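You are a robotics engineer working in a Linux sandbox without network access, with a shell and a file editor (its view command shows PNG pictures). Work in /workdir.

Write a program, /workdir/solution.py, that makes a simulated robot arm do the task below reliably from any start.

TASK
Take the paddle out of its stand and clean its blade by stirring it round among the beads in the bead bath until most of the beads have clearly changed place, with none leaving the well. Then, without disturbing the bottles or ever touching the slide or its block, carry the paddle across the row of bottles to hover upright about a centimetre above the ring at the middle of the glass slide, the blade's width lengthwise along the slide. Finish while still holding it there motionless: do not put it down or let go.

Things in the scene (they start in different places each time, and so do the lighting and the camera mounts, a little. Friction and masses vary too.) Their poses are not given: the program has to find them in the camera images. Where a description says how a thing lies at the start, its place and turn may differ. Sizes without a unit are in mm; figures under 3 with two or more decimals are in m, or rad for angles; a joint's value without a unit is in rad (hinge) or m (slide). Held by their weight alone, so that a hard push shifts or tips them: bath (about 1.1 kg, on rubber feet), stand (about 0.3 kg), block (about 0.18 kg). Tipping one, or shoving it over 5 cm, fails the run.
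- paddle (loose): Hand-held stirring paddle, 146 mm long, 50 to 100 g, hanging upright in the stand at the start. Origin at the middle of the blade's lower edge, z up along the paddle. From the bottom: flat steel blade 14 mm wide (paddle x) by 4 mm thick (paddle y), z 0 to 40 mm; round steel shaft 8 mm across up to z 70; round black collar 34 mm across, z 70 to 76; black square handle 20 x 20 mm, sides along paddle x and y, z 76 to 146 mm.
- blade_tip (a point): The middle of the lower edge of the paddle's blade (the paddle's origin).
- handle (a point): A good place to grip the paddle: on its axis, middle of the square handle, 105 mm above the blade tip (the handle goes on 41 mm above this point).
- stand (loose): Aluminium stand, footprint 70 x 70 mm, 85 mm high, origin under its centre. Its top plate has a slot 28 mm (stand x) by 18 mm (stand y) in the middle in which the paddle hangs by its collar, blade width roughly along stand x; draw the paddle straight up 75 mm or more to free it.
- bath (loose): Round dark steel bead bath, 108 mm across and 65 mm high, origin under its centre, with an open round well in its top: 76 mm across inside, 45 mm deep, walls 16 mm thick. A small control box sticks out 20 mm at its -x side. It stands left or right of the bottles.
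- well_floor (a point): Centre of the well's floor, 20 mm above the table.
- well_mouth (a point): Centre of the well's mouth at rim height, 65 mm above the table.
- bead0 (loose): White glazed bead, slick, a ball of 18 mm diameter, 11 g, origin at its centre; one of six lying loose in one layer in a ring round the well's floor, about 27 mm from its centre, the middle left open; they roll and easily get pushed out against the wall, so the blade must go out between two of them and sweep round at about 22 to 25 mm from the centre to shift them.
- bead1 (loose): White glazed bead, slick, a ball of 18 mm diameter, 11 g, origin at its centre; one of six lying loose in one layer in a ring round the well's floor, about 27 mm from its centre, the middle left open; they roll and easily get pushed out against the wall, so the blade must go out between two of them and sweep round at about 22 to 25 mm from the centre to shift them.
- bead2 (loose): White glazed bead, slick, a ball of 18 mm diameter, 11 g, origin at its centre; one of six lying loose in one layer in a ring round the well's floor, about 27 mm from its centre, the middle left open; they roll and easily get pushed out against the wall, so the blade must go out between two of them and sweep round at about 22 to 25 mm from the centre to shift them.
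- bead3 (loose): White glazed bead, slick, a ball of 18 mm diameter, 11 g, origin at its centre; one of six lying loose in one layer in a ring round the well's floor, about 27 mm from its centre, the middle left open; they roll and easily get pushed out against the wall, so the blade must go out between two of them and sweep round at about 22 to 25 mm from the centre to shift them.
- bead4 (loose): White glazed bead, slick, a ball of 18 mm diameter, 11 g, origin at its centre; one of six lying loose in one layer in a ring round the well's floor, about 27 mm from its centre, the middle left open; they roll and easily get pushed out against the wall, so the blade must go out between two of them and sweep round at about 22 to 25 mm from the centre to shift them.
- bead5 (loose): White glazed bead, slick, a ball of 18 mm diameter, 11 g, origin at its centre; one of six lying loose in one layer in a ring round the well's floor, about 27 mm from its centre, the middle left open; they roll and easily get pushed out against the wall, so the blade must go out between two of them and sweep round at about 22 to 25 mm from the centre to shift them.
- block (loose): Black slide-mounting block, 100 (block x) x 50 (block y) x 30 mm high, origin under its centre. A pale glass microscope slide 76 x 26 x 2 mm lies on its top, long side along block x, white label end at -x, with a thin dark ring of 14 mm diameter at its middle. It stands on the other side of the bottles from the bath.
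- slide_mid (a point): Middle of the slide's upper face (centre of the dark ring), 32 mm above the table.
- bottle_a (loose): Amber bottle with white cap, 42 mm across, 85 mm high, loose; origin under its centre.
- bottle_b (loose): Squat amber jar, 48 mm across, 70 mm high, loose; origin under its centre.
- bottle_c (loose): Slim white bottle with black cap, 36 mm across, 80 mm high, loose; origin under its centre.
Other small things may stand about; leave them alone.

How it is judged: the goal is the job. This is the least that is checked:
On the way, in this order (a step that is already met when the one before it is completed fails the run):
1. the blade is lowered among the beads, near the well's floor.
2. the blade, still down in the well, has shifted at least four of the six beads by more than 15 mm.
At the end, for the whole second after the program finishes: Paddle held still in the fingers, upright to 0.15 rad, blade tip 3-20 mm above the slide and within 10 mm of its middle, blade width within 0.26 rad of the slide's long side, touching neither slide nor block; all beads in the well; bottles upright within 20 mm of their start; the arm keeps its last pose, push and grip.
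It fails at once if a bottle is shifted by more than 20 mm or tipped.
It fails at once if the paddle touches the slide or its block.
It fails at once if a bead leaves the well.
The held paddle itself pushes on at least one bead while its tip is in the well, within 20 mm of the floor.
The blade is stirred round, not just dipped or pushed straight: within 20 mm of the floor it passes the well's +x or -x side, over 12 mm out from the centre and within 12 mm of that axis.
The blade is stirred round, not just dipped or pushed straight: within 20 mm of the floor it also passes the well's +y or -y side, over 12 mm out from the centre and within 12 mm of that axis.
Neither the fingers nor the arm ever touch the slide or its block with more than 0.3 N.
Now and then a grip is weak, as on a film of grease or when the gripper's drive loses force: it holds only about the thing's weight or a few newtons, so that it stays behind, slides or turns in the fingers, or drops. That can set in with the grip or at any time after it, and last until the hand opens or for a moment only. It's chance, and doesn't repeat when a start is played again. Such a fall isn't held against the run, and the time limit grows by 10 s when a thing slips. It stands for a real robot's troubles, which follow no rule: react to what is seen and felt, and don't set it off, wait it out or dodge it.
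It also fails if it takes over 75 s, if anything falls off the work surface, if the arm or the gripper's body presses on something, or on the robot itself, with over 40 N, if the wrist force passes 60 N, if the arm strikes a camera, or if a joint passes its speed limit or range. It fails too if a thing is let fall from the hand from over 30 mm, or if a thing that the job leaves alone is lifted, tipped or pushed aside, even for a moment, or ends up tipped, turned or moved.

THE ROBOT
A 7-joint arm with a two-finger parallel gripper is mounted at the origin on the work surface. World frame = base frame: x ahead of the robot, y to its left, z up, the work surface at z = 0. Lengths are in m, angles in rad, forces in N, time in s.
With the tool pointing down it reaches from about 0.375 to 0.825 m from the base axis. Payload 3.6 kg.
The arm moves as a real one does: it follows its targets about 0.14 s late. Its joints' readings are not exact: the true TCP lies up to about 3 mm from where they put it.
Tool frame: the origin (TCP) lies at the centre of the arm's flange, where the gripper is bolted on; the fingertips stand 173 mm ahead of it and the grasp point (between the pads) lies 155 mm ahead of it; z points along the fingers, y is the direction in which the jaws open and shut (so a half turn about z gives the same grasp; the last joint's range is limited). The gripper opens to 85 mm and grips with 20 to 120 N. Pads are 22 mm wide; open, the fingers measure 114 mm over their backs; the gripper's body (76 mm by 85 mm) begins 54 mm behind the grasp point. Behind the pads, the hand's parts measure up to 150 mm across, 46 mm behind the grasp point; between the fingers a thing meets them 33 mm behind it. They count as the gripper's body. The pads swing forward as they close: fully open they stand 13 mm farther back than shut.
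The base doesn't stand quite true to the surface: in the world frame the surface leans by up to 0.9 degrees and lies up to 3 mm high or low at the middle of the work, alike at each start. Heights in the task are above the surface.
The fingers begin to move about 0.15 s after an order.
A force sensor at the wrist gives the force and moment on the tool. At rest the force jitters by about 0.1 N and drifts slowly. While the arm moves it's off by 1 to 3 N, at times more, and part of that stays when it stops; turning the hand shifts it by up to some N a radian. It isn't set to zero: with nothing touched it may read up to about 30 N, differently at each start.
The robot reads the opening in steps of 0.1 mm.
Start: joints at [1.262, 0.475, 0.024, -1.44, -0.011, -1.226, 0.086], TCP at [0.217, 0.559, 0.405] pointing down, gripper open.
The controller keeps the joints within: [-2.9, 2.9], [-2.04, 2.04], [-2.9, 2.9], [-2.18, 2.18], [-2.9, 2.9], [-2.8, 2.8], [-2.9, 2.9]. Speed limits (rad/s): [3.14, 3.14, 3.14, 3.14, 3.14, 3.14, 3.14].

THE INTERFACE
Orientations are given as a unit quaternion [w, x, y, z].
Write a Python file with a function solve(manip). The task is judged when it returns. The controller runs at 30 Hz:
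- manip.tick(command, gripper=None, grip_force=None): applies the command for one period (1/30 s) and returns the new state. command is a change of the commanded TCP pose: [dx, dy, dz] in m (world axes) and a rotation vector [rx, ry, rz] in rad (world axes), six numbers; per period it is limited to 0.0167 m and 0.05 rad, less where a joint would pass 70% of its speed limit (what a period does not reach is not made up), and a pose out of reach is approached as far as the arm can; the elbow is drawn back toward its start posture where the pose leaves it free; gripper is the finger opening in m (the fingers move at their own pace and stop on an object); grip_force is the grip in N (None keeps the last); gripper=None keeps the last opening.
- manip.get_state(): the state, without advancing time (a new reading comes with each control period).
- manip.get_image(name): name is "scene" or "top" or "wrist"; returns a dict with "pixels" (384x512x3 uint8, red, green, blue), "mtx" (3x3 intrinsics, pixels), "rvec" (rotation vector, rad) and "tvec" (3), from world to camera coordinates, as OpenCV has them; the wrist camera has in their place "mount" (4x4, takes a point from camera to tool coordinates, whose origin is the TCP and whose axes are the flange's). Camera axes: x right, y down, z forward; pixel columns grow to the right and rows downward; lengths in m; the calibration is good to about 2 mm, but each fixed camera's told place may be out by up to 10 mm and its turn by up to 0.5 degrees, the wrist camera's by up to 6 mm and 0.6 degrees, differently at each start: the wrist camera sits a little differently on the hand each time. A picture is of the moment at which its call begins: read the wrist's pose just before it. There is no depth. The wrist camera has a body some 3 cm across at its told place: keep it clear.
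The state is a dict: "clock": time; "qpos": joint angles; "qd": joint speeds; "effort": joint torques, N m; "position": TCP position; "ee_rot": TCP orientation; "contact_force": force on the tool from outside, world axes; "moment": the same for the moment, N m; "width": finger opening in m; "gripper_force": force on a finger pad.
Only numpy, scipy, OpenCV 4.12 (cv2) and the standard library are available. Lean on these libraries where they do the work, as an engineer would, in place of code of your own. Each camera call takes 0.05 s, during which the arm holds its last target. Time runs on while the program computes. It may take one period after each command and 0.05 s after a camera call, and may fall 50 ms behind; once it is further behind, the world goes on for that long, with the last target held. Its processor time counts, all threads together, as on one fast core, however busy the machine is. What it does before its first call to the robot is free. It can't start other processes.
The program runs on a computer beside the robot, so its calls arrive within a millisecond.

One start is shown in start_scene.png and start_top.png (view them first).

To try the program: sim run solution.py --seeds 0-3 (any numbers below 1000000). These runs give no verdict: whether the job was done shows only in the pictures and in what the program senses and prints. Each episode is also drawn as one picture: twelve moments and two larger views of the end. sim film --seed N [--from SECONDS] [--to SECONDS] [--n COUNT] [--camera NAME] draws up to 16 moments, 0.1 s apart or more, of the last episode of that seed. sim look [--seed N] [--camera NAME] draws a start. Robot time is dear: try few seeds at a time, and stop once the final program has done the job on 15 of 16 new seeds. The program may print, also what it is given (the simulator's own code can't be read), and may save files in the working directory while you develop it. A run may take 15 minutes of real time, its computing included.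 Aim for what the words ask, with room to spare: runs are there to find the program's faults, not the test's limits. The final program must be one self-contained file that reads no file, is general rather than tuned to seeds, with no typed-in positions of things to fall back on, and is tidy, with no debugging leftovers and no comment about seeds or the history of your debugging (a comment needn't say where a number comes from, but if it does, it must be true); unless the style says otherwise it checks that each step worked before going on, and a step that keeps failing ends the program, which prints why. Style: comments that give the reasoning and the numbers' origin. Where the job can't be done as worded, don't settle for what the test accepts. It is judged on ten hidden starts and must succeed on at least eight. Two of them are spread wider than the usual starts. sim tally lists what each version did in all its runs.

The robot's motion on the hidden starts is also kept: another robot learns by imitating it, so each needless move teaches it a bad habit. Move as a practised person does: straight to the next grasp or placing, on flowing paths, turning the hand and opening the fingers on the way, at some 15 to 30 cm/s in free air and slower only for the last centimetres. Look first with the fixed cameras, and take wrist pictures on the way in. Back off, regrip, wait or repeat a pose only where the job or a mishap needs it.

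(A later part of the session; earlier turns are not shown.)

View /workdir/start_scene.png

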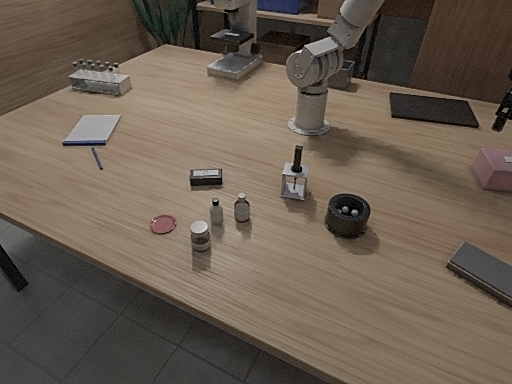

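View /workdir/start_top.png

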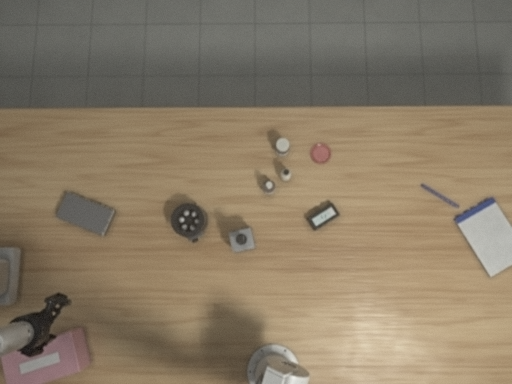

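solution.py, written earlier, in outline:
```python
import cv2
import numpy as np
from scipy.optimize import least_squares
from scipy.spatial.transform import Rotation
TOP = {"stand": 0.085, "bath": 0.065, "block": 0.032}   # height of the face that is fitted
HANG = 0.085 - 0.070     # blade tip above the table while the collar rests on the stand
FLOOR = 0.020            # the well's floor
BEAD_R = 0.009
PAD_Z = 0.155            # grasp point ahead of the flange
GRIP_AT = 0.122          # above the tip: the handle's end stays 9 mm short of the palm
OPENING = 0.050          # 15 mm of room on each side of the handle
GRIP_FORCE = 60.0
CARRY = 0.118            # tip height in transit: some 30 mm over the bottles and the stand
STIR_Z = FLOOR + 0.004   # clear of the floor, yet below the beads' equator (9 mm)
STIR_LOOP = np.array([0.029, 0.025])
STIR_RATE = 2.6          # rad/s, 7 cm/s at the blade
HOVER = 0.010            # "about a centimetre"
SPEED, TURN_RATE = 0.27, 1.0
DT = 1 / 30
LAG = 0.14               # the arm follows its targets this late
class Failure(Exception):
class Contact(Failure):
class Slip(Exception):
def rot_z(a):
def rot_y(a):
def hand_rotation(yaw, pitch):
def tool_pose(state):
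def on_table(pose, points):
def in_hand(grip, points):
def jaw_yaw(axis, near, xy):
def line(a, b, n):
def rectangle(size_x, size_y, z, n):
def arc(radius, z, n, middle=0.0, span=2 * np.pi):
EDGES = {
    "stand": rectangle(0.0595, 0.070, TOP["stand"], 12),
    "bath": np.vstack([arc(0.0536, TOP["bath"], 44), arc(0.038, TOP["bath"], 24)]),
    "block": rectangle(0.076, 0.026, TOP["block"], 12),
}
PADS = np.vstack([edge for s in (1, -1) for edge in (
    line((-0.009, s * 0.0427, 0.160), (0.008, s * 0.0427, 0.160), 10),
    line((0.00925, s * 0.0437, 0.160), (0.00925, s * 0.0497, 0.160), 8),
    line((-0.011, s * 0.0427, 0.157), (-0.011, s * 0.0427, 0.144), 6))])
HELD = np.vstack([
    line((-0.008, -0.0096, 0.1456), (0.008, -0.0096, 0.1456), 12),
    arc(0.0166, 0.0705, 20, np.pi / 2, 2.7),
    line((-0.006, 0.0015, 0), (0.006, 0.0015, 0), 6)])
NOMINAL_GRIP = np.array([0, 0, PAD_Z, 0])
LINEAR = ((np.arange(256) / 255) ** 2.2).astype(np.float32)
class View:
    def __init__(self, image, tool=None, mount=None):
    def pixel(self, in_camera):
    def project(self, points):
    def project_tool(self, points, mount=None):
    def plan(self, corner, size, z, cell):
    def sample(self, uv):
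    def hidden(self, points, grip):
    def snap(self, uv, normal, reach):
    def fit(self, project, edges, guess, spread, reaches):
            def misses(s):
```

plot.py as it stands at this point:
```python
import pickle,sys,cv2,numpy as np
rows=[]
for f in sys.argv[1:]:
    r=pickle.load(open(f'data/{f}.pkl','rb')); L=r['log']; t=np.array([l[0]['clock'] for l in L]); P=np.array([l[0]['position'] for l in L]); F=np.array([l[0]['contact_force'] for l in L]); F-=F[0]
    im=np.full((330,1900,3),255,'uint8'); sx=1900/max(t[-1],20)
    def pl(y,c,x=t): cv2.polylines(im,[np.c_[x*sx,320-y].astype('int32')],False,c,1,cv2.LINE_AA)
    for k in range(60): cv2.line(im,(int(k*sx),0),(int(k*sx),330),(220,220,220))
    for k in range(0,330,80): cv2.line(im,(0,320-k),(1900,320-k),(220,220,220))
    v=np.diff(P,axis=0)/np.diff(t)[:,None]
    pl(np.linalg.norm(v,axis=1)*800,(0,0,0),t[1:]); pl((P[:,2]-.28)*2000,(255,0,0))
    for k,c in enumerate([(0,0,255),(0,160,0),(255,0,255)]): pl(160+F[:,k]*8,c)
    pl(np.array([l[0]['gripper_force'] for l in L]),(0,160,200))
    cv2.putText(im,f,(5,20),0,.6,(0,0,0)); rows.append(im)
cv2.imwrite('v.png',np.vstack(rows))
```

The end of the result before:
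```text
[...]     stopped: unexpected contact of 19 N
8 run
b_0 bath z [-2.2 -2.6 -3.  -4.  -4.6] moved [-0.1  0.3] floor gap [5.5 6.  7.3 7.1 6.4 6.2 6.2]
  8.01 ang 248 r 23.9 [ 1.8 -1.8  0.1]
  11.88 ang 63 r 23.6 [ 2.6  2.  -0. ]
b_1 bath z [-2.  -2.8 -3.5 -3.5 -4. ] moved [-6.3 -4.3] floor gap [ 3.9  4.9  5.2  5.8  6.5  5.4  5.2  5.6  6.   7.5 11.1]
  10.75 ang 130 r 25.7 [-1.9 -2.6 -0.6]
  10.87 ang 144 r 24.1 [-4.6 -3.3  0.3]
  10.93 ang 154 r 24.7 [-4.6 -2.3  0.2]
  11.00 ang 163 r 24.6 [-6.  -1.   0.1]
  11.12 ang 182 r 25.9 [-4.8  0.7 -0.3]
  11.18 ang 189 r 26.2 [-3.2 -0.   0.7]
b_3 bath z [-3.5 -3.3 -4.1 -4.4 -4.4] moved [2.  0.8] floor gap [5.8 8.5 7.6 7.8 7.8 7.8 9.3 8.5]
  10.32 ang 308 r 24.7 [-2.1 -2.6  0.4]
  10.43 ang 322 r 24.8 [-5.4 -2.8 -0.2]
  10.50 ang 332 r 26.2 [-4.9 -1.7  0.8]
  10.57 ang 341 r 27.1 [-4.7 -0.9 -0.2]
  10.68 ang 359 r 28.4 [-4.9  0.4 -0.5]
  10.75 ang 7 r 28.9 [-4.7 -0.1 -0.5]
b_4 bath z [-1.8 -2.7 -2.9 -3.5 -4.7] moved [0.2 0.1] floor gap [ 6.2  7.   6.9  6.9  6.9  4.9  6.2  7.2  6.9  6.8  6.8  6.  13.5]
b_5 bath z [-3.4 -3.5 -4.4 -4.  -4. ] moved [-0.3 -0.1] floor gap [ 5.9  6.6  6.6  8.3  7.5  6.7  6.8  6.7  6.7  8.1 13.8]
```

```bash
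cd /workdir; python3 plot.py b_2 b_3 b_4 b_5 b_7
cat > t10.py <<'E'
from solution import *
import pickle,sys
np.set_printoptions(precision=1,suppress=True,linewidth=200)
f,t0,t1=sys.argv[1],float(sys.argv[2]),float(sys.argv[3])
r=pickle.load(open(f'data/{f}.pkl','rb')); P=[p for p in r['pics'] if p[2]=='wrist']; M=calibrate_wrist(P[0][1]); g=NOMINAL_GRIP+[0,0,.002,0]; ev=[]; ims=[]
for st,w,_ in P:
    if t0<st['clock']<t1:
        v=View(w,tool_pose(st),M); g1=sight_grip(v,g) if .012<st['width']<.025 else None
        if g1 is not None: g=g1
        ev.append((st['clock']+.001,f'   PIC {None if g1 is None else g1*1e3}'))
        im=np.ascontiguousarray((255*(w['pixels'][120:360,170:350,::-1]/255)**.7).astype('uint8')); cv2.putText(im,'%.2f'%st['clock'],(2,14),0,.5,(0,0,255)); ims.append(im)
L=[l for l in r['log'] if t0<l[0]['clock']<t1]; f0=L[0][0]['contact_force']; last=None
for i,(s,c,gr) in enumerate(L):
    if last is None or abs(s['gripper_force']-last)>1.5 or i%8==0: ev.append((s['clock'],f"{s['position']*1e3} F{s['contact_force']-f0} w {s['width']*1e3:.1f} gf {s['gripper_force']:.1f} cmd {gr}"))
    last=s['gripper_force']
print('==',f)
for t,e in sorted(ev): print('%.2f'%t,e)
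ims=ims[:30]; ims+=[ims[0]*0]*(-len(ims)%10); cv2.imwrite(f'v_{f}.png',np.vstack([np.hstack(ims[i:i+10]) for i in range(0,len(ims),10)]))
E
python3 t10.py b_2 11.2 16.5; python3 t10.py b_3 13.5 30;python3 t10.py b_4 9.5 15; python3 t10.py b_5 13 17; python3 t10.py b_7 13 19
```

View /workdir/v.png

```text
== b_2
11.25 [ 530.8 -167.3  299.3] F[0. 0. 0.] w 19.3 gf 59.2 cmd 0.0
11.38    PIC [ -0.    0.4 155.9  -8.5]
11.57 [ 517.4 -181.8  299.3] F[ 0.5 -0.1 -0.1] w 19.3 gf 59.2 cmd 0.0
11.73 [ 515.  -192.5  300.1] F[0.3 0.6 0.6] w 19.7 gf 31.7 cmd 0.0
11.77 [ 515.7 -194.7  300.5] F[0.6 0.4 0.9] w 19.8 gf 10.1 cmd 0.0
11.80 [ 516.7 -196.9  300.7] F[0.  0.1 0.9] w 20.0 gf 4.6 cmd 0.0
11.83 [ 517.7 -199.   300.8] F[ 1.  -0.7 -0.5] w 19.3 gf 65.0 cmd 0.0
11.87 [ 518.5 -201.   300.7] F[ 1.2 -0.4  0.3] w 19.3 gf 62.8 cmd 0.0
12.10 [ 523.2 -197.4  304.1] F[ 0.8  0.2 -1.4] w 19.3 gf 62.8 cmd 0.0
12.13    PIC [  0.    0.3 158.7   8.8]
12.42 [ 524.3 -196.5  352. ] F[0.8 0.4 0.6] w 19.3 gf 62.8 cmd 0.0
12.42    PIC [ -0.    0.  158.2   8.7]
12.73 [ 524.1 -195.1  390.6] F[ 1.3 -0.3  0.7] w 19.3 gf 62.8 cmd 0.0
12.97    PIC [ -0.    0.8 158.3  10.9]
13.05 [ 532.7 -160.6  395. ] F[1.1 0.2 0.6] w 19.3 gf 63.0 cmd 0.0
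13.32 [ 544.1 -105.8  395.8] F[1.3 0.4 0.5] w 19.3 gf 63.0 cmd 0.0
13.38    PIC [ -0.   -0.2 158.4   4. ]
13.63 [553.4 -69.  378.1] F[ 1.1 -0.8  1.1] w 19.3 gf 63.0 cmd 0.0
13.67    PIC [ -0.1  -0.1 158.1   9.9]
13.95 [553.4 -66.9 333. ] F[ 0.6 -0.4  0.3] w 19.3 gf 63.0 cmd 0.0
13.95    PIC None
14.27 [553.1 -66.9 302.2] F[ 0.5 -0.2 -0.3] w 19.3 gf 63.0 cmd 0.0
14.53 [552.9 -67.  297.1] F[ 0.6 -0.6 -0.1] w 19.3 gf 63.0 cmd 0.05
14.67 [552.9 -67.1 296.8] F[ 1.  -0.2  0.9] w 20.7 gf 0.0 cmd 0.05
14.80 [552.9 -67.2 296.6] F[ 0.7 -0.6  0.7] w 40.1 gf 0.0 cmd 0.05
15.07 [551.1 -67.4 304.3] F[ 0.  -0.9  0.5] w 50.0 gf 0.0 cmd 0.05
15.27    PIC None
15.38 [552.7 -67.5 342.1] F[ 0.6 -0.3  1.4] w 50.0 gf 0.0 cmd 0.05
15.55    PIC None
15.70 [553.3 -66.9 342.8] F[ 1.1 -0.7  2.1] w 50.0 gf 0.0 cmd 0.05
15.80    PIC None
16.02 [552.3 -66.1 313.4] F[ 1.1 -1.4  1.1] w 50.0 gf 0.0 cmd 0.05
16.02    PIC None
16.33 [552.2 -65.2 292.4] F[ 1.1 -0.5  0.9] w 50.0 gf 0.0 cmd 0.0
== b_3
13.53 [ 459.8 -164.4  398. ] F[0. 0. 0.] w 19.3 gf 58.9 cmd 0.0
13.73    PIC [ -0.    0.1 157.4 -14.4]
13.85 [ 446.9 -246.9  398. ] F[ 0.6 -0.9  1.3] w 19.3 gf 58.9 cmd 0.0
14.12 [ 435.  -310.7  396.4] F[-1.2 -0.6  1.9] w 19.3 gf 58.9 cmd 0.0
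14.12    PIC [ -0.1   0.2 157.5 -15. ]
14.37    PIC [ -0.1   0.2 157.6 -16.3]
14.48 [ 434.1 -340.2  366.6] F[0.9 0.9 1.4] w 19.3 gf 58.9 cmd 0.0
14.62    PIC None
14.80 [ 434.2 -339.8  333.2] F[0.9 0.1 1.2] w 19.3 gf 58.9 cmd 0.0
15.00    PIC [ -0.2   0.2 157.7  -9.5]
15.12 [ 432.9 -339.3  344.6] F[1.5 0.6 1.7] w 19.3 gf 58.9 cmd 0.0
15.28    PIC [ -0.2   0.1 157.6 -12.8]
15.43 [ 434.  -339.9  385.5] F[0.9 0.6 1.8] w 19.3 gf 58.9 cmd 0.0
15.70 [ 433.8 -331.2  400.4] F[ 1.7 -0.7  2. ] w 19.3 gf 58.9 cmd 0.0
15.83    PIC [ -0.3   0.2 157.8 -11.1]
16.02 [ 435.4 -267.4  401.1] F[ 0.9 -1.2  1.4] w 19.3 gf 58.9 cmd 0.0
16.28 [ 433.6 -196.5  401.4] F[ 1.1 -0.4  2.6] w 19.3 gf 58.9 cmd 0.0
16.38    PIC [ -0.3   0.2 157.8  -9.6]
16.60 [ 430.2 -117.8  401.5] F[-0.6 -0.6  1.8] w 19.3 gf 58.9 cmd 0.0
16.67    PIC [ -0.4   0.2 157.9  -7.3]
16.92 [428.8 -38.7 401.5] F[-0.3  1.8  1.9] w 19.3 gf 58.9 cmd 0.0
17.08    PIC [ -0.4   0.2 158.   -5.3]
17.23 [426.8  24.8 392.2] F[0.2 0.1 1.7] w 19.3 gf 58.9 cmd 0.0
17.37    PIC [ -0.5   0.3 158.2  -3.6]
17.55 [426.6  36.4 353.8] F[-0.7  0.5  1.8] w 19.3 gf 58.9 cmd 0.0
17.65    PIC None
17.87 [426.5  36.3 314.4] F[-0.8  1.3  1.2] w 19.3 gf 58.9 cmd 0.0
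18.13 [426.3  34.4 301.9] F[0.2 0.6 1.8] w 19.3 gf 58.9 cmd 0.0
18.37 [426.   34.3 300.8] F[-0.2  0.4  2.8] w 20.7 gf 0.0 cmd 0.05
18.40 [425.9  34.2 300.8] F[0.1 0.1 2.8] w 25.2 gf 0.0 cmd 0.05
18.67 [425.   33.9 300.9] F[-0.2  1.2  1.8] w 50.0 gf 0.0 cmd 0.05
18.93 [425.8  30.9 330. ] F[-0.  -0.   3.2] w 50.0 gf 0.0 cmd 0.05
18.97    PIC None
19.25 [425.8  32.4 344.1] F[-0.1  0.3  2.5] w 50.0 gf 0.0 cmd 0.05
19.25    PIC None
19.50    PIC None
19.62 [426.4  31.4 323.1] F[-0.1  0.3  3.1] w 50.0 gf 0.0 cmd 0.05
19.75    PIC None
19.93 [426.4  30.8 294.7] F[-0.9  0.4  2.7] w 50.0 gf 0.0 cmd 0.05
20.20 [426.3  31.5 287.9] F[-0.1  0.4  2.3] w 39.3 gf 0.0 cmd 0.0
20.33 [426.2  31.7 287.6] F[-1.3  0.9  9.3] w 19.4 gf 37.2 cmd 0.0
20.37 [426.2  31.7 287.6] F[-1.2 -0.   8.6] w 19.3 gf 59.9 cmd 0.0
20.47 [426.3  31.7 287.6] F[-0.4  0.4  6.4] w 19.3 gf 59.6 cmd 0.0
20.67    PIC None
20.78 [425.2  32.1 306.5] F[-0.6  0.   0.5] w 19.3 gf 58.9 cmd 0.0
20.95    PIC [  0.1   0.  148.4 -77. ]
21.10 [425.9  32.4 366. ] F[-0.7  0.6  2.1] w 19.3 gf 58.9 cmd 0.0
21.37 [426.1  24.3 390.1] F[-0.3  1.8  1.8] w 19.3 gf 58.9 cmd 0.0
21.50    PIC [  0.2  -0.1 148.7 -59.5]
21.68 [427.8 -37.3 393.8] F[0.1 0.5 3. ] w 19.3 gf 58.9 cmd 0.0
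21.95 [ 430.6 -104.8  394.2] F[-0.2  0.8  2.1] w 19.3 gf 58.9 cmd 0.0
22.05    PIC [  0.2  -0.1 148.8 -61.4]
22.27 [ 431.4 -189.5  394.3] F[-1.  1.  2.] w 19.3 gf 58.9 cmd 0.0
22.33    PIC [  0.2  -0.1 148.8 -61.2]
22.58 [ 433.9 -271.2  394.1] F[ 0.8 -0.3  2.7] w 19.3 gf 58.9 cmd 0.0
22.72    PIC [  0.2  -0.2 148.8 -61.5]
22.80 [ 435.8 -320.1  388.6] F[ 0.7 -1.8  1.4] w 19.8 gf 9.0 cmd 0.0
22.83 [ 435.7 -324.6  387. ] F[ 0.7 -0.5  2. ] w 20.0 gf 6.4 cmd 0.0
22.87 [ 435.8 -328.4  385.2] F[0.8 0.1 1.1] w 19.2 gf 62.5 cmd 0.0
22.90 [ 435.7 -331.4  383.5] F[ 0.4 -0.   1.2] w 19.2 gf 62.5 cmd 0.0
23.17 [ 438.8 -329.   380.6] F[ 1.3 -0.3  1.5] w 19.2 gf 62.5 cmd 0.0
23.33    PIC None
23.48 [ 439.3 -268.5  387.5] F[1.  1.3 1. ] w 19.2 gf 62.7 cmd 0.0
23.75 [ 437.2 -197.5  392.3] F[ 1.4 -0.   1.7] w 19.2 gf 62.8 cmd 0.0
23.88    PIC [  0.2  -0.2 151.5 -44.7]
24.07 [ 432.8 -117.6  392.9] F[1.2 1.3 1. ] w 19.2 gf 62.8 cmd 0.0
24.13    PIC [  0.2  -0.2 151.6 -42. ]
24.38 [430.  -40.5 393. ] F[-0.1  1.   2. ] w 19.2 gf 62.8 cmd 0.0
24.55    PIC [  0.2  -0.2 151.5 -41.6]
24.70 [427.1  22.8 383.8] F[ 1.2 -0.6  2.9] w 19.2 gf 62.8 cmd 0.0
24.83    PIC [  0.2  -0.1 151.6 -41.8]
25.02 [426.7  32.8 345.7] F[0.  1.1 2.3] w 19.2 gf 62.8 cmd 0.0
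25.12    PIC None
25.33 [426.5  33.5 307.1] F[0.1 0.2 2.2] w 19.2 gf 62.8 cmd 0.0
25.60 [426.   31.3 295.6] F[-0.   1.   1.6] w 19.2 gf 62.8 cmd 0.0
25.83 [425.8  31.3 294.7] F[-0.3  0.5  2.6] w 20.7 gf 0.0 cmd 0.05
25.87 [425.9  31.3 294.7] F[-0.   0.2  2.8] w 25.1 gf 0.0 cmd 0.05
26.13 [424.7  30.2 295. ] F[0.3 1.4 1.8] w 50.0 gf 0.0 cmd 0.05
26.40 [425.4  26.9 325.7] F[0.7 0.4 2.9] w 50.0 gf 0.0 cmd 0.05
26.43    PIC None
26.72 [425.7  29.  340.4] F[-0.1  0.5  2.3] w 50.0 gf 0.0 cmd 0.05
26.72    PIC None
26.97    PIC None
27.08 [426.7  29.1 320.8] F[-0.3  0.1  2.8] w 50.0 gf 0.0 cmd 0.05
27.18    PIC None
27.40 [426.6  28.2 294.2] F[0.2 0.8 2.1] w 50.0 gf 0.0 cmd 0.05
27.67 [426.5  28.4 288.5] F[-0.   0.2  2.4] w 39.3 gf 0.0 cmd 0.0
27.80 [426.5  28.5 288.4] F[-1.2  0.8 10.1] w 19.4 gf 35.9 cmd 0.0
27.83 [426.5  28.4 288.4] F[-0.9 -0.7  9.1] w 19.3 gf 60.0 cmd 0.0
27.93 [426.5  28.4 288.5] F[-0.  -0.2  6.9] w 19.2 gf 59.5 cmd 0.0
28.13    PIC [   0.8   -0.4  144.8 -118. ]
28.22    PIC [   0.8   -0.4  144.7 -119.8]
28.30 [425.9  29.2 310.3] F[-0.5  0.5  2.2] w 19.2 gf 58.9 cmd 0.0
28.47    PIC None
28.62 [426.9  39.1 313.5] F[0.  0.4 1.5] w 19.2 gf 58.9 cmd 0.0
28.68    PIC [   0.8   -0.4  145.  -110.3]
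28.87    PIC [   0.8   -0.4  144.8 -120. ]
28.98 [427.5  43.3 293. ] F[-0.1  0.6  1.9] w 19.2 gf 58.9 cmd 0.0
29.08 [427.5  43.  289.3] F[-0.4  0.5 15.2] w 19.3 gf 60.6 cmd 0.0
29.08    PIC [   0.9   -0.3  144.7 -120.7]
== b_4
9.51 [ 533.8 -257.   302.4] F[0. 0. 0.] w 19.3 gf 59.0 cmd 0.0
9.51    PIC [ -0.    0.1 155.8 -15.6]
9.73    PIC [ -0.   -0.2 155.7 -21. ]
9.88 [ 554.7 -271.2  301.3] F[-0.6  0.1  0.3] w 19.3 gf 59.1 cmd 0.0
9.94    PIC [ -0.   -0.  155.8 -16.1]
10.16    PIC None
10.24 [ 575.7 -263.5  301.2] F[ 0.5  0.9 -0.5] w 19.3 gf 59.1 cmd 0.0
10.38    PIC None
10.56 [ 583.4 -244.4  299.7] F[ 0.9 -0.2 -1.2] w 19.3 gf 59.1 cmd 0.0
10.59    PIC [ -0.   -0.4 155.8 -17.7]
10.81    PIC [ -0.1  -0.7 155.7 -20.8]
10.93 [ 572.4 -218.   301.1] F[ 0.3  1.5 -0.7] w 19.3 gf 59.1 cmd 0.0
11.19 [ 567.5 -218.1  308.6] F[-0.2 -0.  -1.6] w 19.3 gf 59.1 cmd 0.0
11.19    PIC [ -0.1  -0.5 155.9 -15.5]
11.48    PIC [ -0.1  -0.9 155.4 -33.8]
11.56 [ 567.8 -220.3  370.9] F[-0.5  0.4  1. ] w 19.3 gf 59.1 cmd 0.0
11.82 [ 566.8 -218.9  397.9] F[-0.   0.2  0.1] w 19.3 gf 59.1 cmd 0.0
12.09 [ 559.3 -191.5  401.8] F[ 1.  -0.1  0.6] w 19.3 gf 59.0 cmd 0.0
12.09    PIC None
12.41 [ 540.2 -117.   402.3] F[-0.5 -1.  -0.6] w 19.3 gf 59.1 cmd 0.0
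12.61    PIC [ -0.1   0.1 155.8 -27. ]
12.72 [518.2 -32.1 402.5] F[-1.2  1.4 -0.2] w 19.3 gf 59.1 cmd 0.0
12.96    PIC [ -0.2   0.2 155.6 -27.7]
13.04 [498.3  40.7 396.1] F[-0.9  2.4 -0.3] w 19.3 gf 59.1 cmd 0.0
13.24    PIC [ -0.2   0.1 155.5 -27.5]
13.36 [490.9  64.3 365.5] F[-2.2  1.6  0.3] w 19.3 gf 59.1 cmd 0.0
13.56    PIC [ -0.2   0.1 155.6 -27.1]
13.68 [491.1  64.4 322.7] F[-1.7  1.4  0.1] w 19.3 gf 59.1 cmd 0.0
13.94 [491.   63.4 304.5] F[-0.9  0.4 -0.5] w 19.3 gf 59.1 cmd 0.0
14.21 [491.1  62.6 302.1] F[-1.   0.6  0.2] w 19.3 gf 59.1 cmd 0.05
14.28 [491.   62.6 302. ] F[-0.9  0.9  0.7] w 20.7 gf 0.0 cmd 0.05
14.47 [490.9  63.3 301.9] F[-0.8  0.5  1.3] w 49.3 gf 0.0 cmd 0.05
14.74 [490.1  62.7 317.5] F[-1.4  0.2  0.2] w 50.0 gf 0.0 cmd 0.05
14.88    PIC None
== b_5
13.03 [550.4 221.1 397.1] F[0. 0. 0.] w 19.3 gf 59.2 cmd 0.0
13.29 [553.8 151.  396.8] F[ 1.1  1.  -0.9] w 19.3 gf 59.2 cmd 0.0
13.36 [554.5 133.3 396.8] F[ 2.   0.7 -0.5] w 19.7 gf 31.7 cmd 0.0
13.39 [554.9 124.4 396.8] F[ 1.2 -0.1  0.3] w 19.8 gf 10.1 cmd 0.0
13.43 [555.2 115.4 396.8] F[ 2.7 -0.8  0.3] w 20.0 gf 4.7 cmd 0.0
13.53 [556.   91.8 397.2] F[ 2.5 -4.8  0.4] w 19.2 gf 63.6 cmd 0.0
13.56 [555.6  88.9 397.3] F[ 2.1 -2.8  1. ] w 19.2 gf 63.6 cmd 0.0
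13.82 [555.8  91.3 396.6] F[ 2.3 -0.3 -0.8] w 19.2 gf 63.7 cmd 0.0
13.93    PIC [  2.    0.1 158.7 -49.5]
14.14 [560.8  75.8 397.8] F[ 1.3 -0.3  0. ] w 19.2 gf 63.9 cmd 0.0
14.41 [567.7  60.1 397.8] F[ 3.6 -1.2  0. ] w 19.2 gf 63.9 cmd 0.0
14.48    PIC [  2.    0.2 158.7 -51.5]
14.69    PIC [  2.    0.2 158.7 -52.1]
14.78 [577.1  38.2 397.7] F[ 3.2 -1.8 -0.4] w 19.2 gf 63.9 cmd 0.0
15.04 [582.1  21.5 395.7] F[ 3.1 -2.5 -0.4] w 19.2 gf 63.9 cmd 0.0
15.04    PIC [  2.    0.  158.8 -50.1]
15.33    PIC [  2.    0.1 158.5 -53.7]
15.41 [582.6  20.9 364.6] F[ 2.6 -2.3 -1.3] w 19.2 gf 63.9 cmd 0.0
15.64    PIC [  2.    0.1 158.7 -54.7]
15.72 [582.9  22.5 320.9] F[ 2.8 -2.2 -1.6] w 19.2 gf 63.9 cmd 0.0
15.99 [583.3  21.3 301.3] F[ 2.7 -2.6 -0.5] w 19.2 gf 63.9 cmd 0.0
16.26 [583.9  20.7 297.6] F[ 0.8 -1.8 13.6] w 19.2 gf 65.9 cmd 0.05
16.36 [584.1  21.1 297.5] F[ 3.1 -2.7  2.6] w 20.5 gf 0.0 cmd 0.05
16.52 [583.5  21.4 295.7] F[ 3.1 -2.3  0.3] w 44.8 gf 0.0 cmd 0.05
16.79 [582.   20.2 311.5] F[ 1.9 -2.3  0.7] w 50.0 gf 0.0 cmd 0.05
16.96    PIC None
== b_7
13.03 [558.8 219.  394.4] F[0. 0. 0.] w 19.3 gf 58.9 cmd 0.0
13.29 [568.6 149.5 394.5] F[-0.1 -1.3 -1. ] w 19.3 gf 58.9 cmd 0.0
13.39    PIC [ -0.1   0.2 155.3 -20.9]
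13.61 [579.8  64.8 394.8] F[-1.  -0.6 -1.8] w 19.3 gf 58.9 cmd 0.0
13.88 [587.9  -6.  396.1] F[-2.3 -0.3 -1.6] w 19.3 gf 58.9 cmd 0.0
13.94    PIC [ -0.1   0.2 155.3 -23. ]
14.19 [599.6 -87.3 396.3] F[-1.5 -1.5  0.7] w 19.3 gf 58.9 cmd 0.0
14.29    PIC [ -0.1   0.2 155.4 -20.1]
14.51 [ 609.7 -171.7  396.6] F[-2.2 -2.4 -0.7] w 19.3 gf 58.9 cmd 0.0
14.64    PIC None
14.82 [ 621.1 -236.6  387.2] F[-0.2 -1.7  0.2] w 19.3 gf 58.9 cmd 0.0
14.93    PIC [  4.3   0.1 148.1 -96.2]
15.14 [ 626.9 -246.7  359.9] F[-1.3 -1.1 -1.2] w 19.3 gf 58.9 cmd 0.0
15.31    PIC [  4.3   0.  148.1 -96.5]
15.46 [ 626.7 -245.1  360.7] F[-1.5 -0.6 -1.4] w 19.3 gf 58.9 cmd 0.0
15.72 [ 624.7 -244.2  379.5] F[ 2.3 -2.7 -1. ] w 19.3 gf 58.9 cmd 0.0
15.96    PIC [  4.3   0.  148.  -95.1]
16.04 [ 591. -210.  387.] F[-3.2 -0.3  1.5] w 19.3 gf 58.9 cmd 0.0
16.31 [ 547.7 -159.3  387.6] F[-1.5 -0.8 -0.6] w 19.3 gf 58.9 cmd 0.0
16.38    PIC [  4.4  -0.1 148.4 -77.4]
16.62 [493.2 -94.9 387.4] F[-0.8  0.7 -0.5] w 19.3 gf 58.9 cmd 0.0
16.73    PIC [  4.4   0.1 148.3 -78.1]
16.94 [454.7 -51.9 371.8] F[-2.5  0.3  0.4] w 19.3 gf 58.9 cmd 0.0
17.01    PIC [  4.4  -0.  148.1 -82.2]
17.26 [448.6 -43.5 332.5] F[-1.5 -0.5 -0.2] w 19.3 gf 58.9 cmd 0.0
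17.33    PIC [  4.4  -0.  148.3 -79.2]
17.57 [448.5 -44.2 295.7] F[-1.5 -0.1 -0.7] w 19.3 gf 58.9 cmd 0.0
17.71 [448.7 -45.1 289.2] F[-3.5  0.8 19. ] w 19.3 gf 61.5 cmd 0.0
17.71    PIC [  4.4  -0.5 148.2 -77.8]
```

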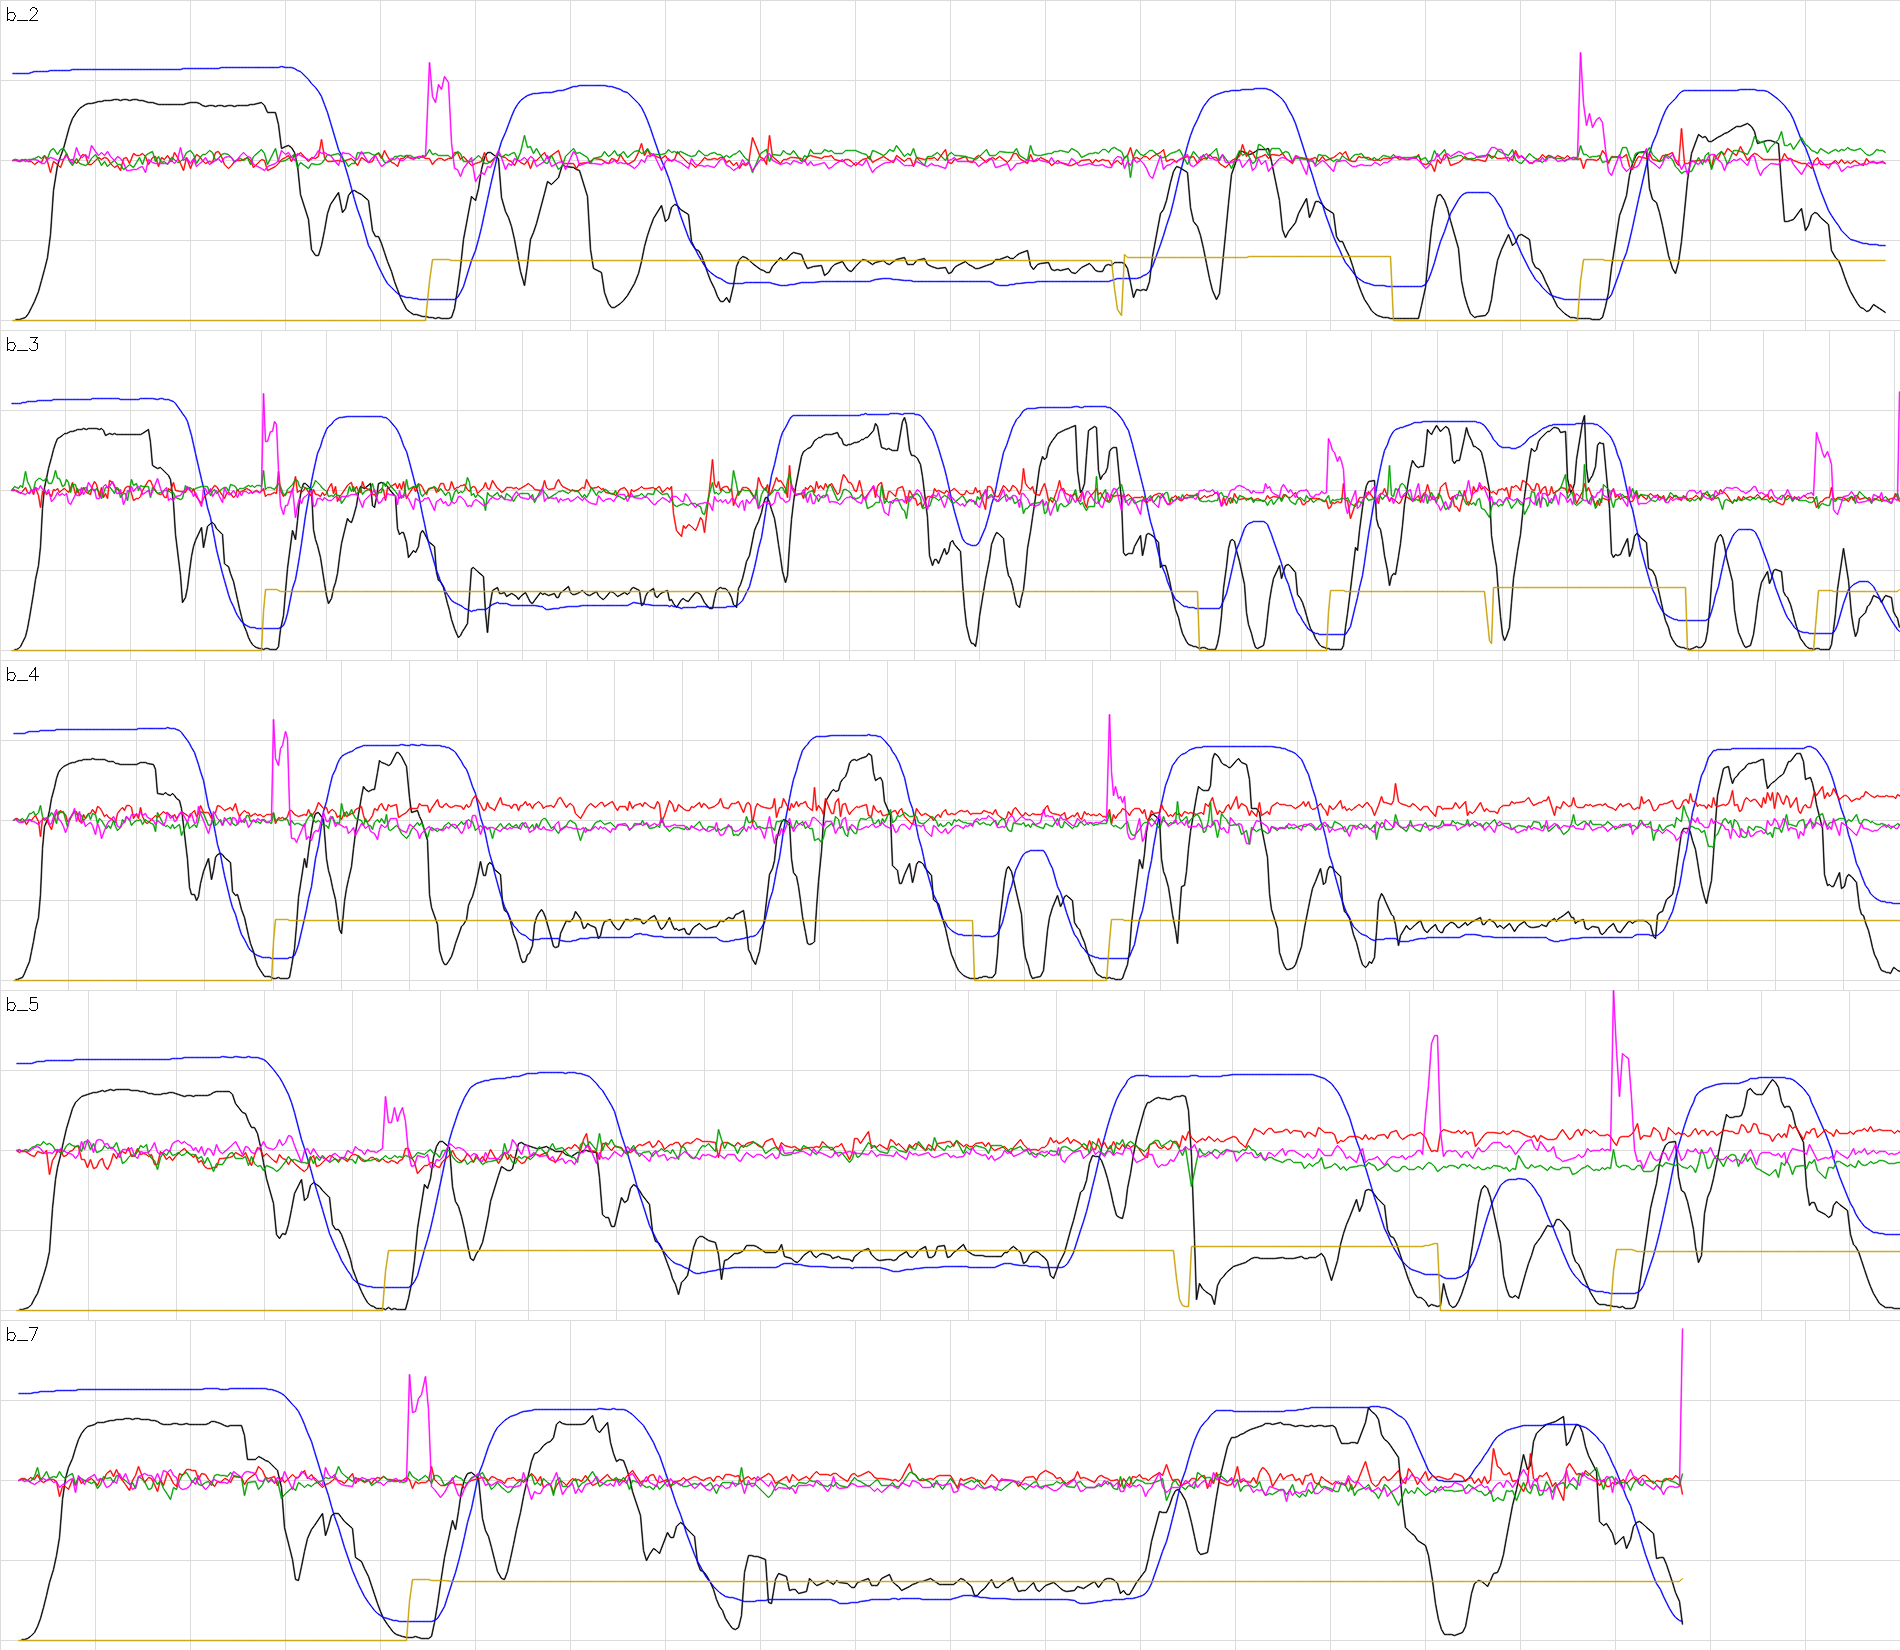

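```bash
cd /workdir; cat > t11.py <<'E'
from solution import *
import pickle,glob
np.set_printoptions(precision=1,suppress=True,linewidth=200)
for f in sorted(glob.glob('data/[ab]_*.pkl')+glob.glob('data/n1*')):
    r=pickle.load(open(f,'rb')); L=r['log']; p0=r['pics'][0][0]['position']; t=np.array([l[0]['clock'] for l in L]); C=p0+np.cumsum([l[1][:3] for l in L],0)
    T=np.array([tool_pose(l[0]) for l in L]); tip=T[:,:3,3]+T[:,:3,2]*.278+[0,0,.278]; gf=np.array([l[0]['gripper_force'] for l in L]); i0=np.argmax(gf>30)
    Cd=np.array([np.interp(t-.125,t,C[:,k]) for k in range(3)]).T
    m=(np.arange(len(t))>i0+60)&(C[:,2]<.305)&(t<12.5)
    e=(tip-Cd)[m]*1e3; c=Cd[m,:2]-Cd[m,:2].mean(0); c/=np.linalg.norm(c,axis=1)[:,None]
    print(f,'stir off',e.mean(0),'sd',e.std(0),'radial',((e[:,:2]-e[:,:2].mean(0))*c).sum(1).mean().round(1),'tilt',T[m,:2,2].mean(0)*1e3,'grasp',(tip-C)[i0-1]*1e3,'min gf',gf[i0+5:][:300].min().round())
r=pickle.load(open('data/b_3.pkl','rb')); P=[p for p in r['pics'] if p[2]=='wrist']; M=calibrate_wrist(P[0][1]); s=survey(View(r['pics'][0][1]))['stand']; first=True; ims=[]
for st,w,_ in P:
    if st['width']>.03 and st['clock']>2:
        v=View(w,tool_pose(st),M); p=sight(v,'stand',s,first,None)
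        if p is not None: s=p; first=False
        h=sight_hanging(v,s,s); print(round(st['clock'],2),st['position']*1e3,None if p is None else p*1e3,None if h is None else h*1e3)
        ims.append(cv2.resize(w['pixels'][120:320,180:340,::-1],None,fx=2,fy=2))
cv2.imwrite('v.png',np.vstack([np.hstack(ims[-12:-6]),np.hstack(ims[-6:])]))
E
python3 t11.py
```

View /workdir/v.png

```text
data/a_0.pkl stir off [-0.2  1.2  1.6] sd [1.5 2.2 0.7] radial 0.1 tilt [-0.3  0.5] grasp [-0.2  1.3  1.8] min gf 59.0
data/a_1.pkl stir off [-0.3  0.7  1.7] sd [1.2 2.7 1.3] radial 0.2 tilt [0.1 0.3] grasp [-0.1  1.1  1.6] min gf 59.0
data/a_2.pkl stir off [-0.4  0.8  1.7] sd [1.5 1.5 0.9] radial 0.9 tilt [-0.3  0. ] grasp [-0.2  1.   1.5] min gf 59.0
data/a_3.pkl stir off [-0.4  0.6  1.5] sd [1.5 2.6 0.9] radial 0.5 tilt [-0.6 -0.4] grasp [ 0.1 -0.7  1.8] min gf 59.0
data/b_0.pkl stir off [-0.1  1.   1.6] sd [1.4 1.8 0.7] radial 0.5 tilt [-0.4  0.2] grasp [-0.3  1.4  1.8] min gf 59.0
data/b_1.pkl stir off [-0.2  0.6  1.8] sd [1.1 2.6 1.1] radial 0.8 tilt [0.1 0.1] grasp [-0.2  1.   1.4] min gf 59.0
data/b_2.pkl stir off [-0.4  0.7  1.7] sd [1.4 1.7 0.9] radial 0.6 tilt [-0.3 -0. ] grasp [-0.2  0.9  1.5] min gf 0.0
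data/b_3.pkl stir off [-0.4  0.6  1.5] sd [1.6 2.1 1. ] radial 0.5 tilt [-0.5 -0.1] grasp [-0.   0.9  1.9] min gf 59.0
data/b_4.pkl stir off [-0.3  0.9  1.6] sd [1.5 1.4 1. ] radial 0.8 tilt [-0.4  0.2] grasp [-0.2  1.2  1.7] min gf 0.0
data/b_5.pkl stir off [-0.4  0.5  1.7] sd [0.9 2.2 1.1] radial 0.7 tilt [-0.3 -0.1] grasp [-0.1  1.   1.8] min gf 3.0
data/b_6.pkl stir off [-0.3  1.   1.6] sd [1.4 1.5 1. ] radial 0.9 tilt [-0.2  0.1] grasp [-0.2  1.1  1.7] min gf 59.0
data/b_7.pkl stir off [-0.3  0.7  1.6] sd [1.2 2.2 0.9] radial 0.8 tilt [-0.3 -0.3] grasp [-0.1  1.3  1.7] min gf 59.0
data/n1_0.pkl stir off [-0.2  1.   2.1] sd [0.2 0.2 0.9] radial -0.0 tilt [-0.1  0.4] grasp [-0.5  1.   1.3] min gf 59.0
data/n1_1.pkl stir off [-0.1  0.3  2.2] sd [0.2 0.3 0.6] radial -0.0 tilt [-0.1 -0.1] grasp [-0.5  0.8  0.9] min gf 59.0
data/n1_4.pkl stir off [-0.3  0.8  2. ] sd [0.1 0.1 0.9] radial -0.0 tilt [-0.5  0. ] grasp [-0.6  0.9  1.1] min gf 59.0
data/n1_6.pkl stir off [-0.2  1.1  2. ] sd [0.2 0.1 0.9] radial -0.0 tilt [-0.1  0.4] grasp [-0.4  0.8  1.4] min gf 59.0
2.18 [376.9 157.1 405.7] None [ 423.8   43.7   14.7 -232.1]
2.33 [388.7 119.6 405.5] [ 425.9   42.3   -0.8 -148.4] [ 424.1   43.9   14.  -207.5]
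2.68 [415.6  50.7 403.3] [ 425.5   40.9   -2.1 -154.3] [ 424.4   42.1   12.8 -202.7]
3.0 [424.4  44.5 378.2] [ 425.7   40.8   -2.5 -153.9] [ 424.6   42.1   12.4 -205.1]
3.32 [424.9  43.3 330.5] [ 425.9   40.8   -2.9 -157.6] [ 424.6   41.2   12.  -222.3]
18.97 [425.8  30.9 333.7] [ 426.2   40.7   -5.1 -163.6] [ 426.2   36.8    9.9 -153.1]
19.25 [425.8  32.4 344.1] [ 426.2   40.7   -5.  -155.1] [ 426.1   36.2   10.  -154.8]
19.5 [426.9  31.7 334.9] [ 426.1   40.7   -5.4 -155.2] [ 426.3   36.6    9.6 -150.9]
19.75 [426.3  31.2 309.3] [ 425.9   40.9   -6.4 -156.9] [ 426.2   37.1    8.7 -141.5]
26.43 [425.4  27.1 329.5] [ 425.9   40.5   -6.6 -164.4] [ 426.2   36.7    8.3 -147.6]
26.72 [425.7  29.  340.4] [ 426.3   40.2   -4.8 -163.5] [ 426.2   35.6   10.1 -161.7]
26.97 [427.3  29.2 331.8] [ 426.2   40.3   -5.3 -164.8] [ 426.3   35.7    9.6 -131.7]
27.18 [426.7  28.8 311.2] [ 425.9   40.1   -5.4 -152.3] [ 426.2   35.9    9.5 -126.8]
```

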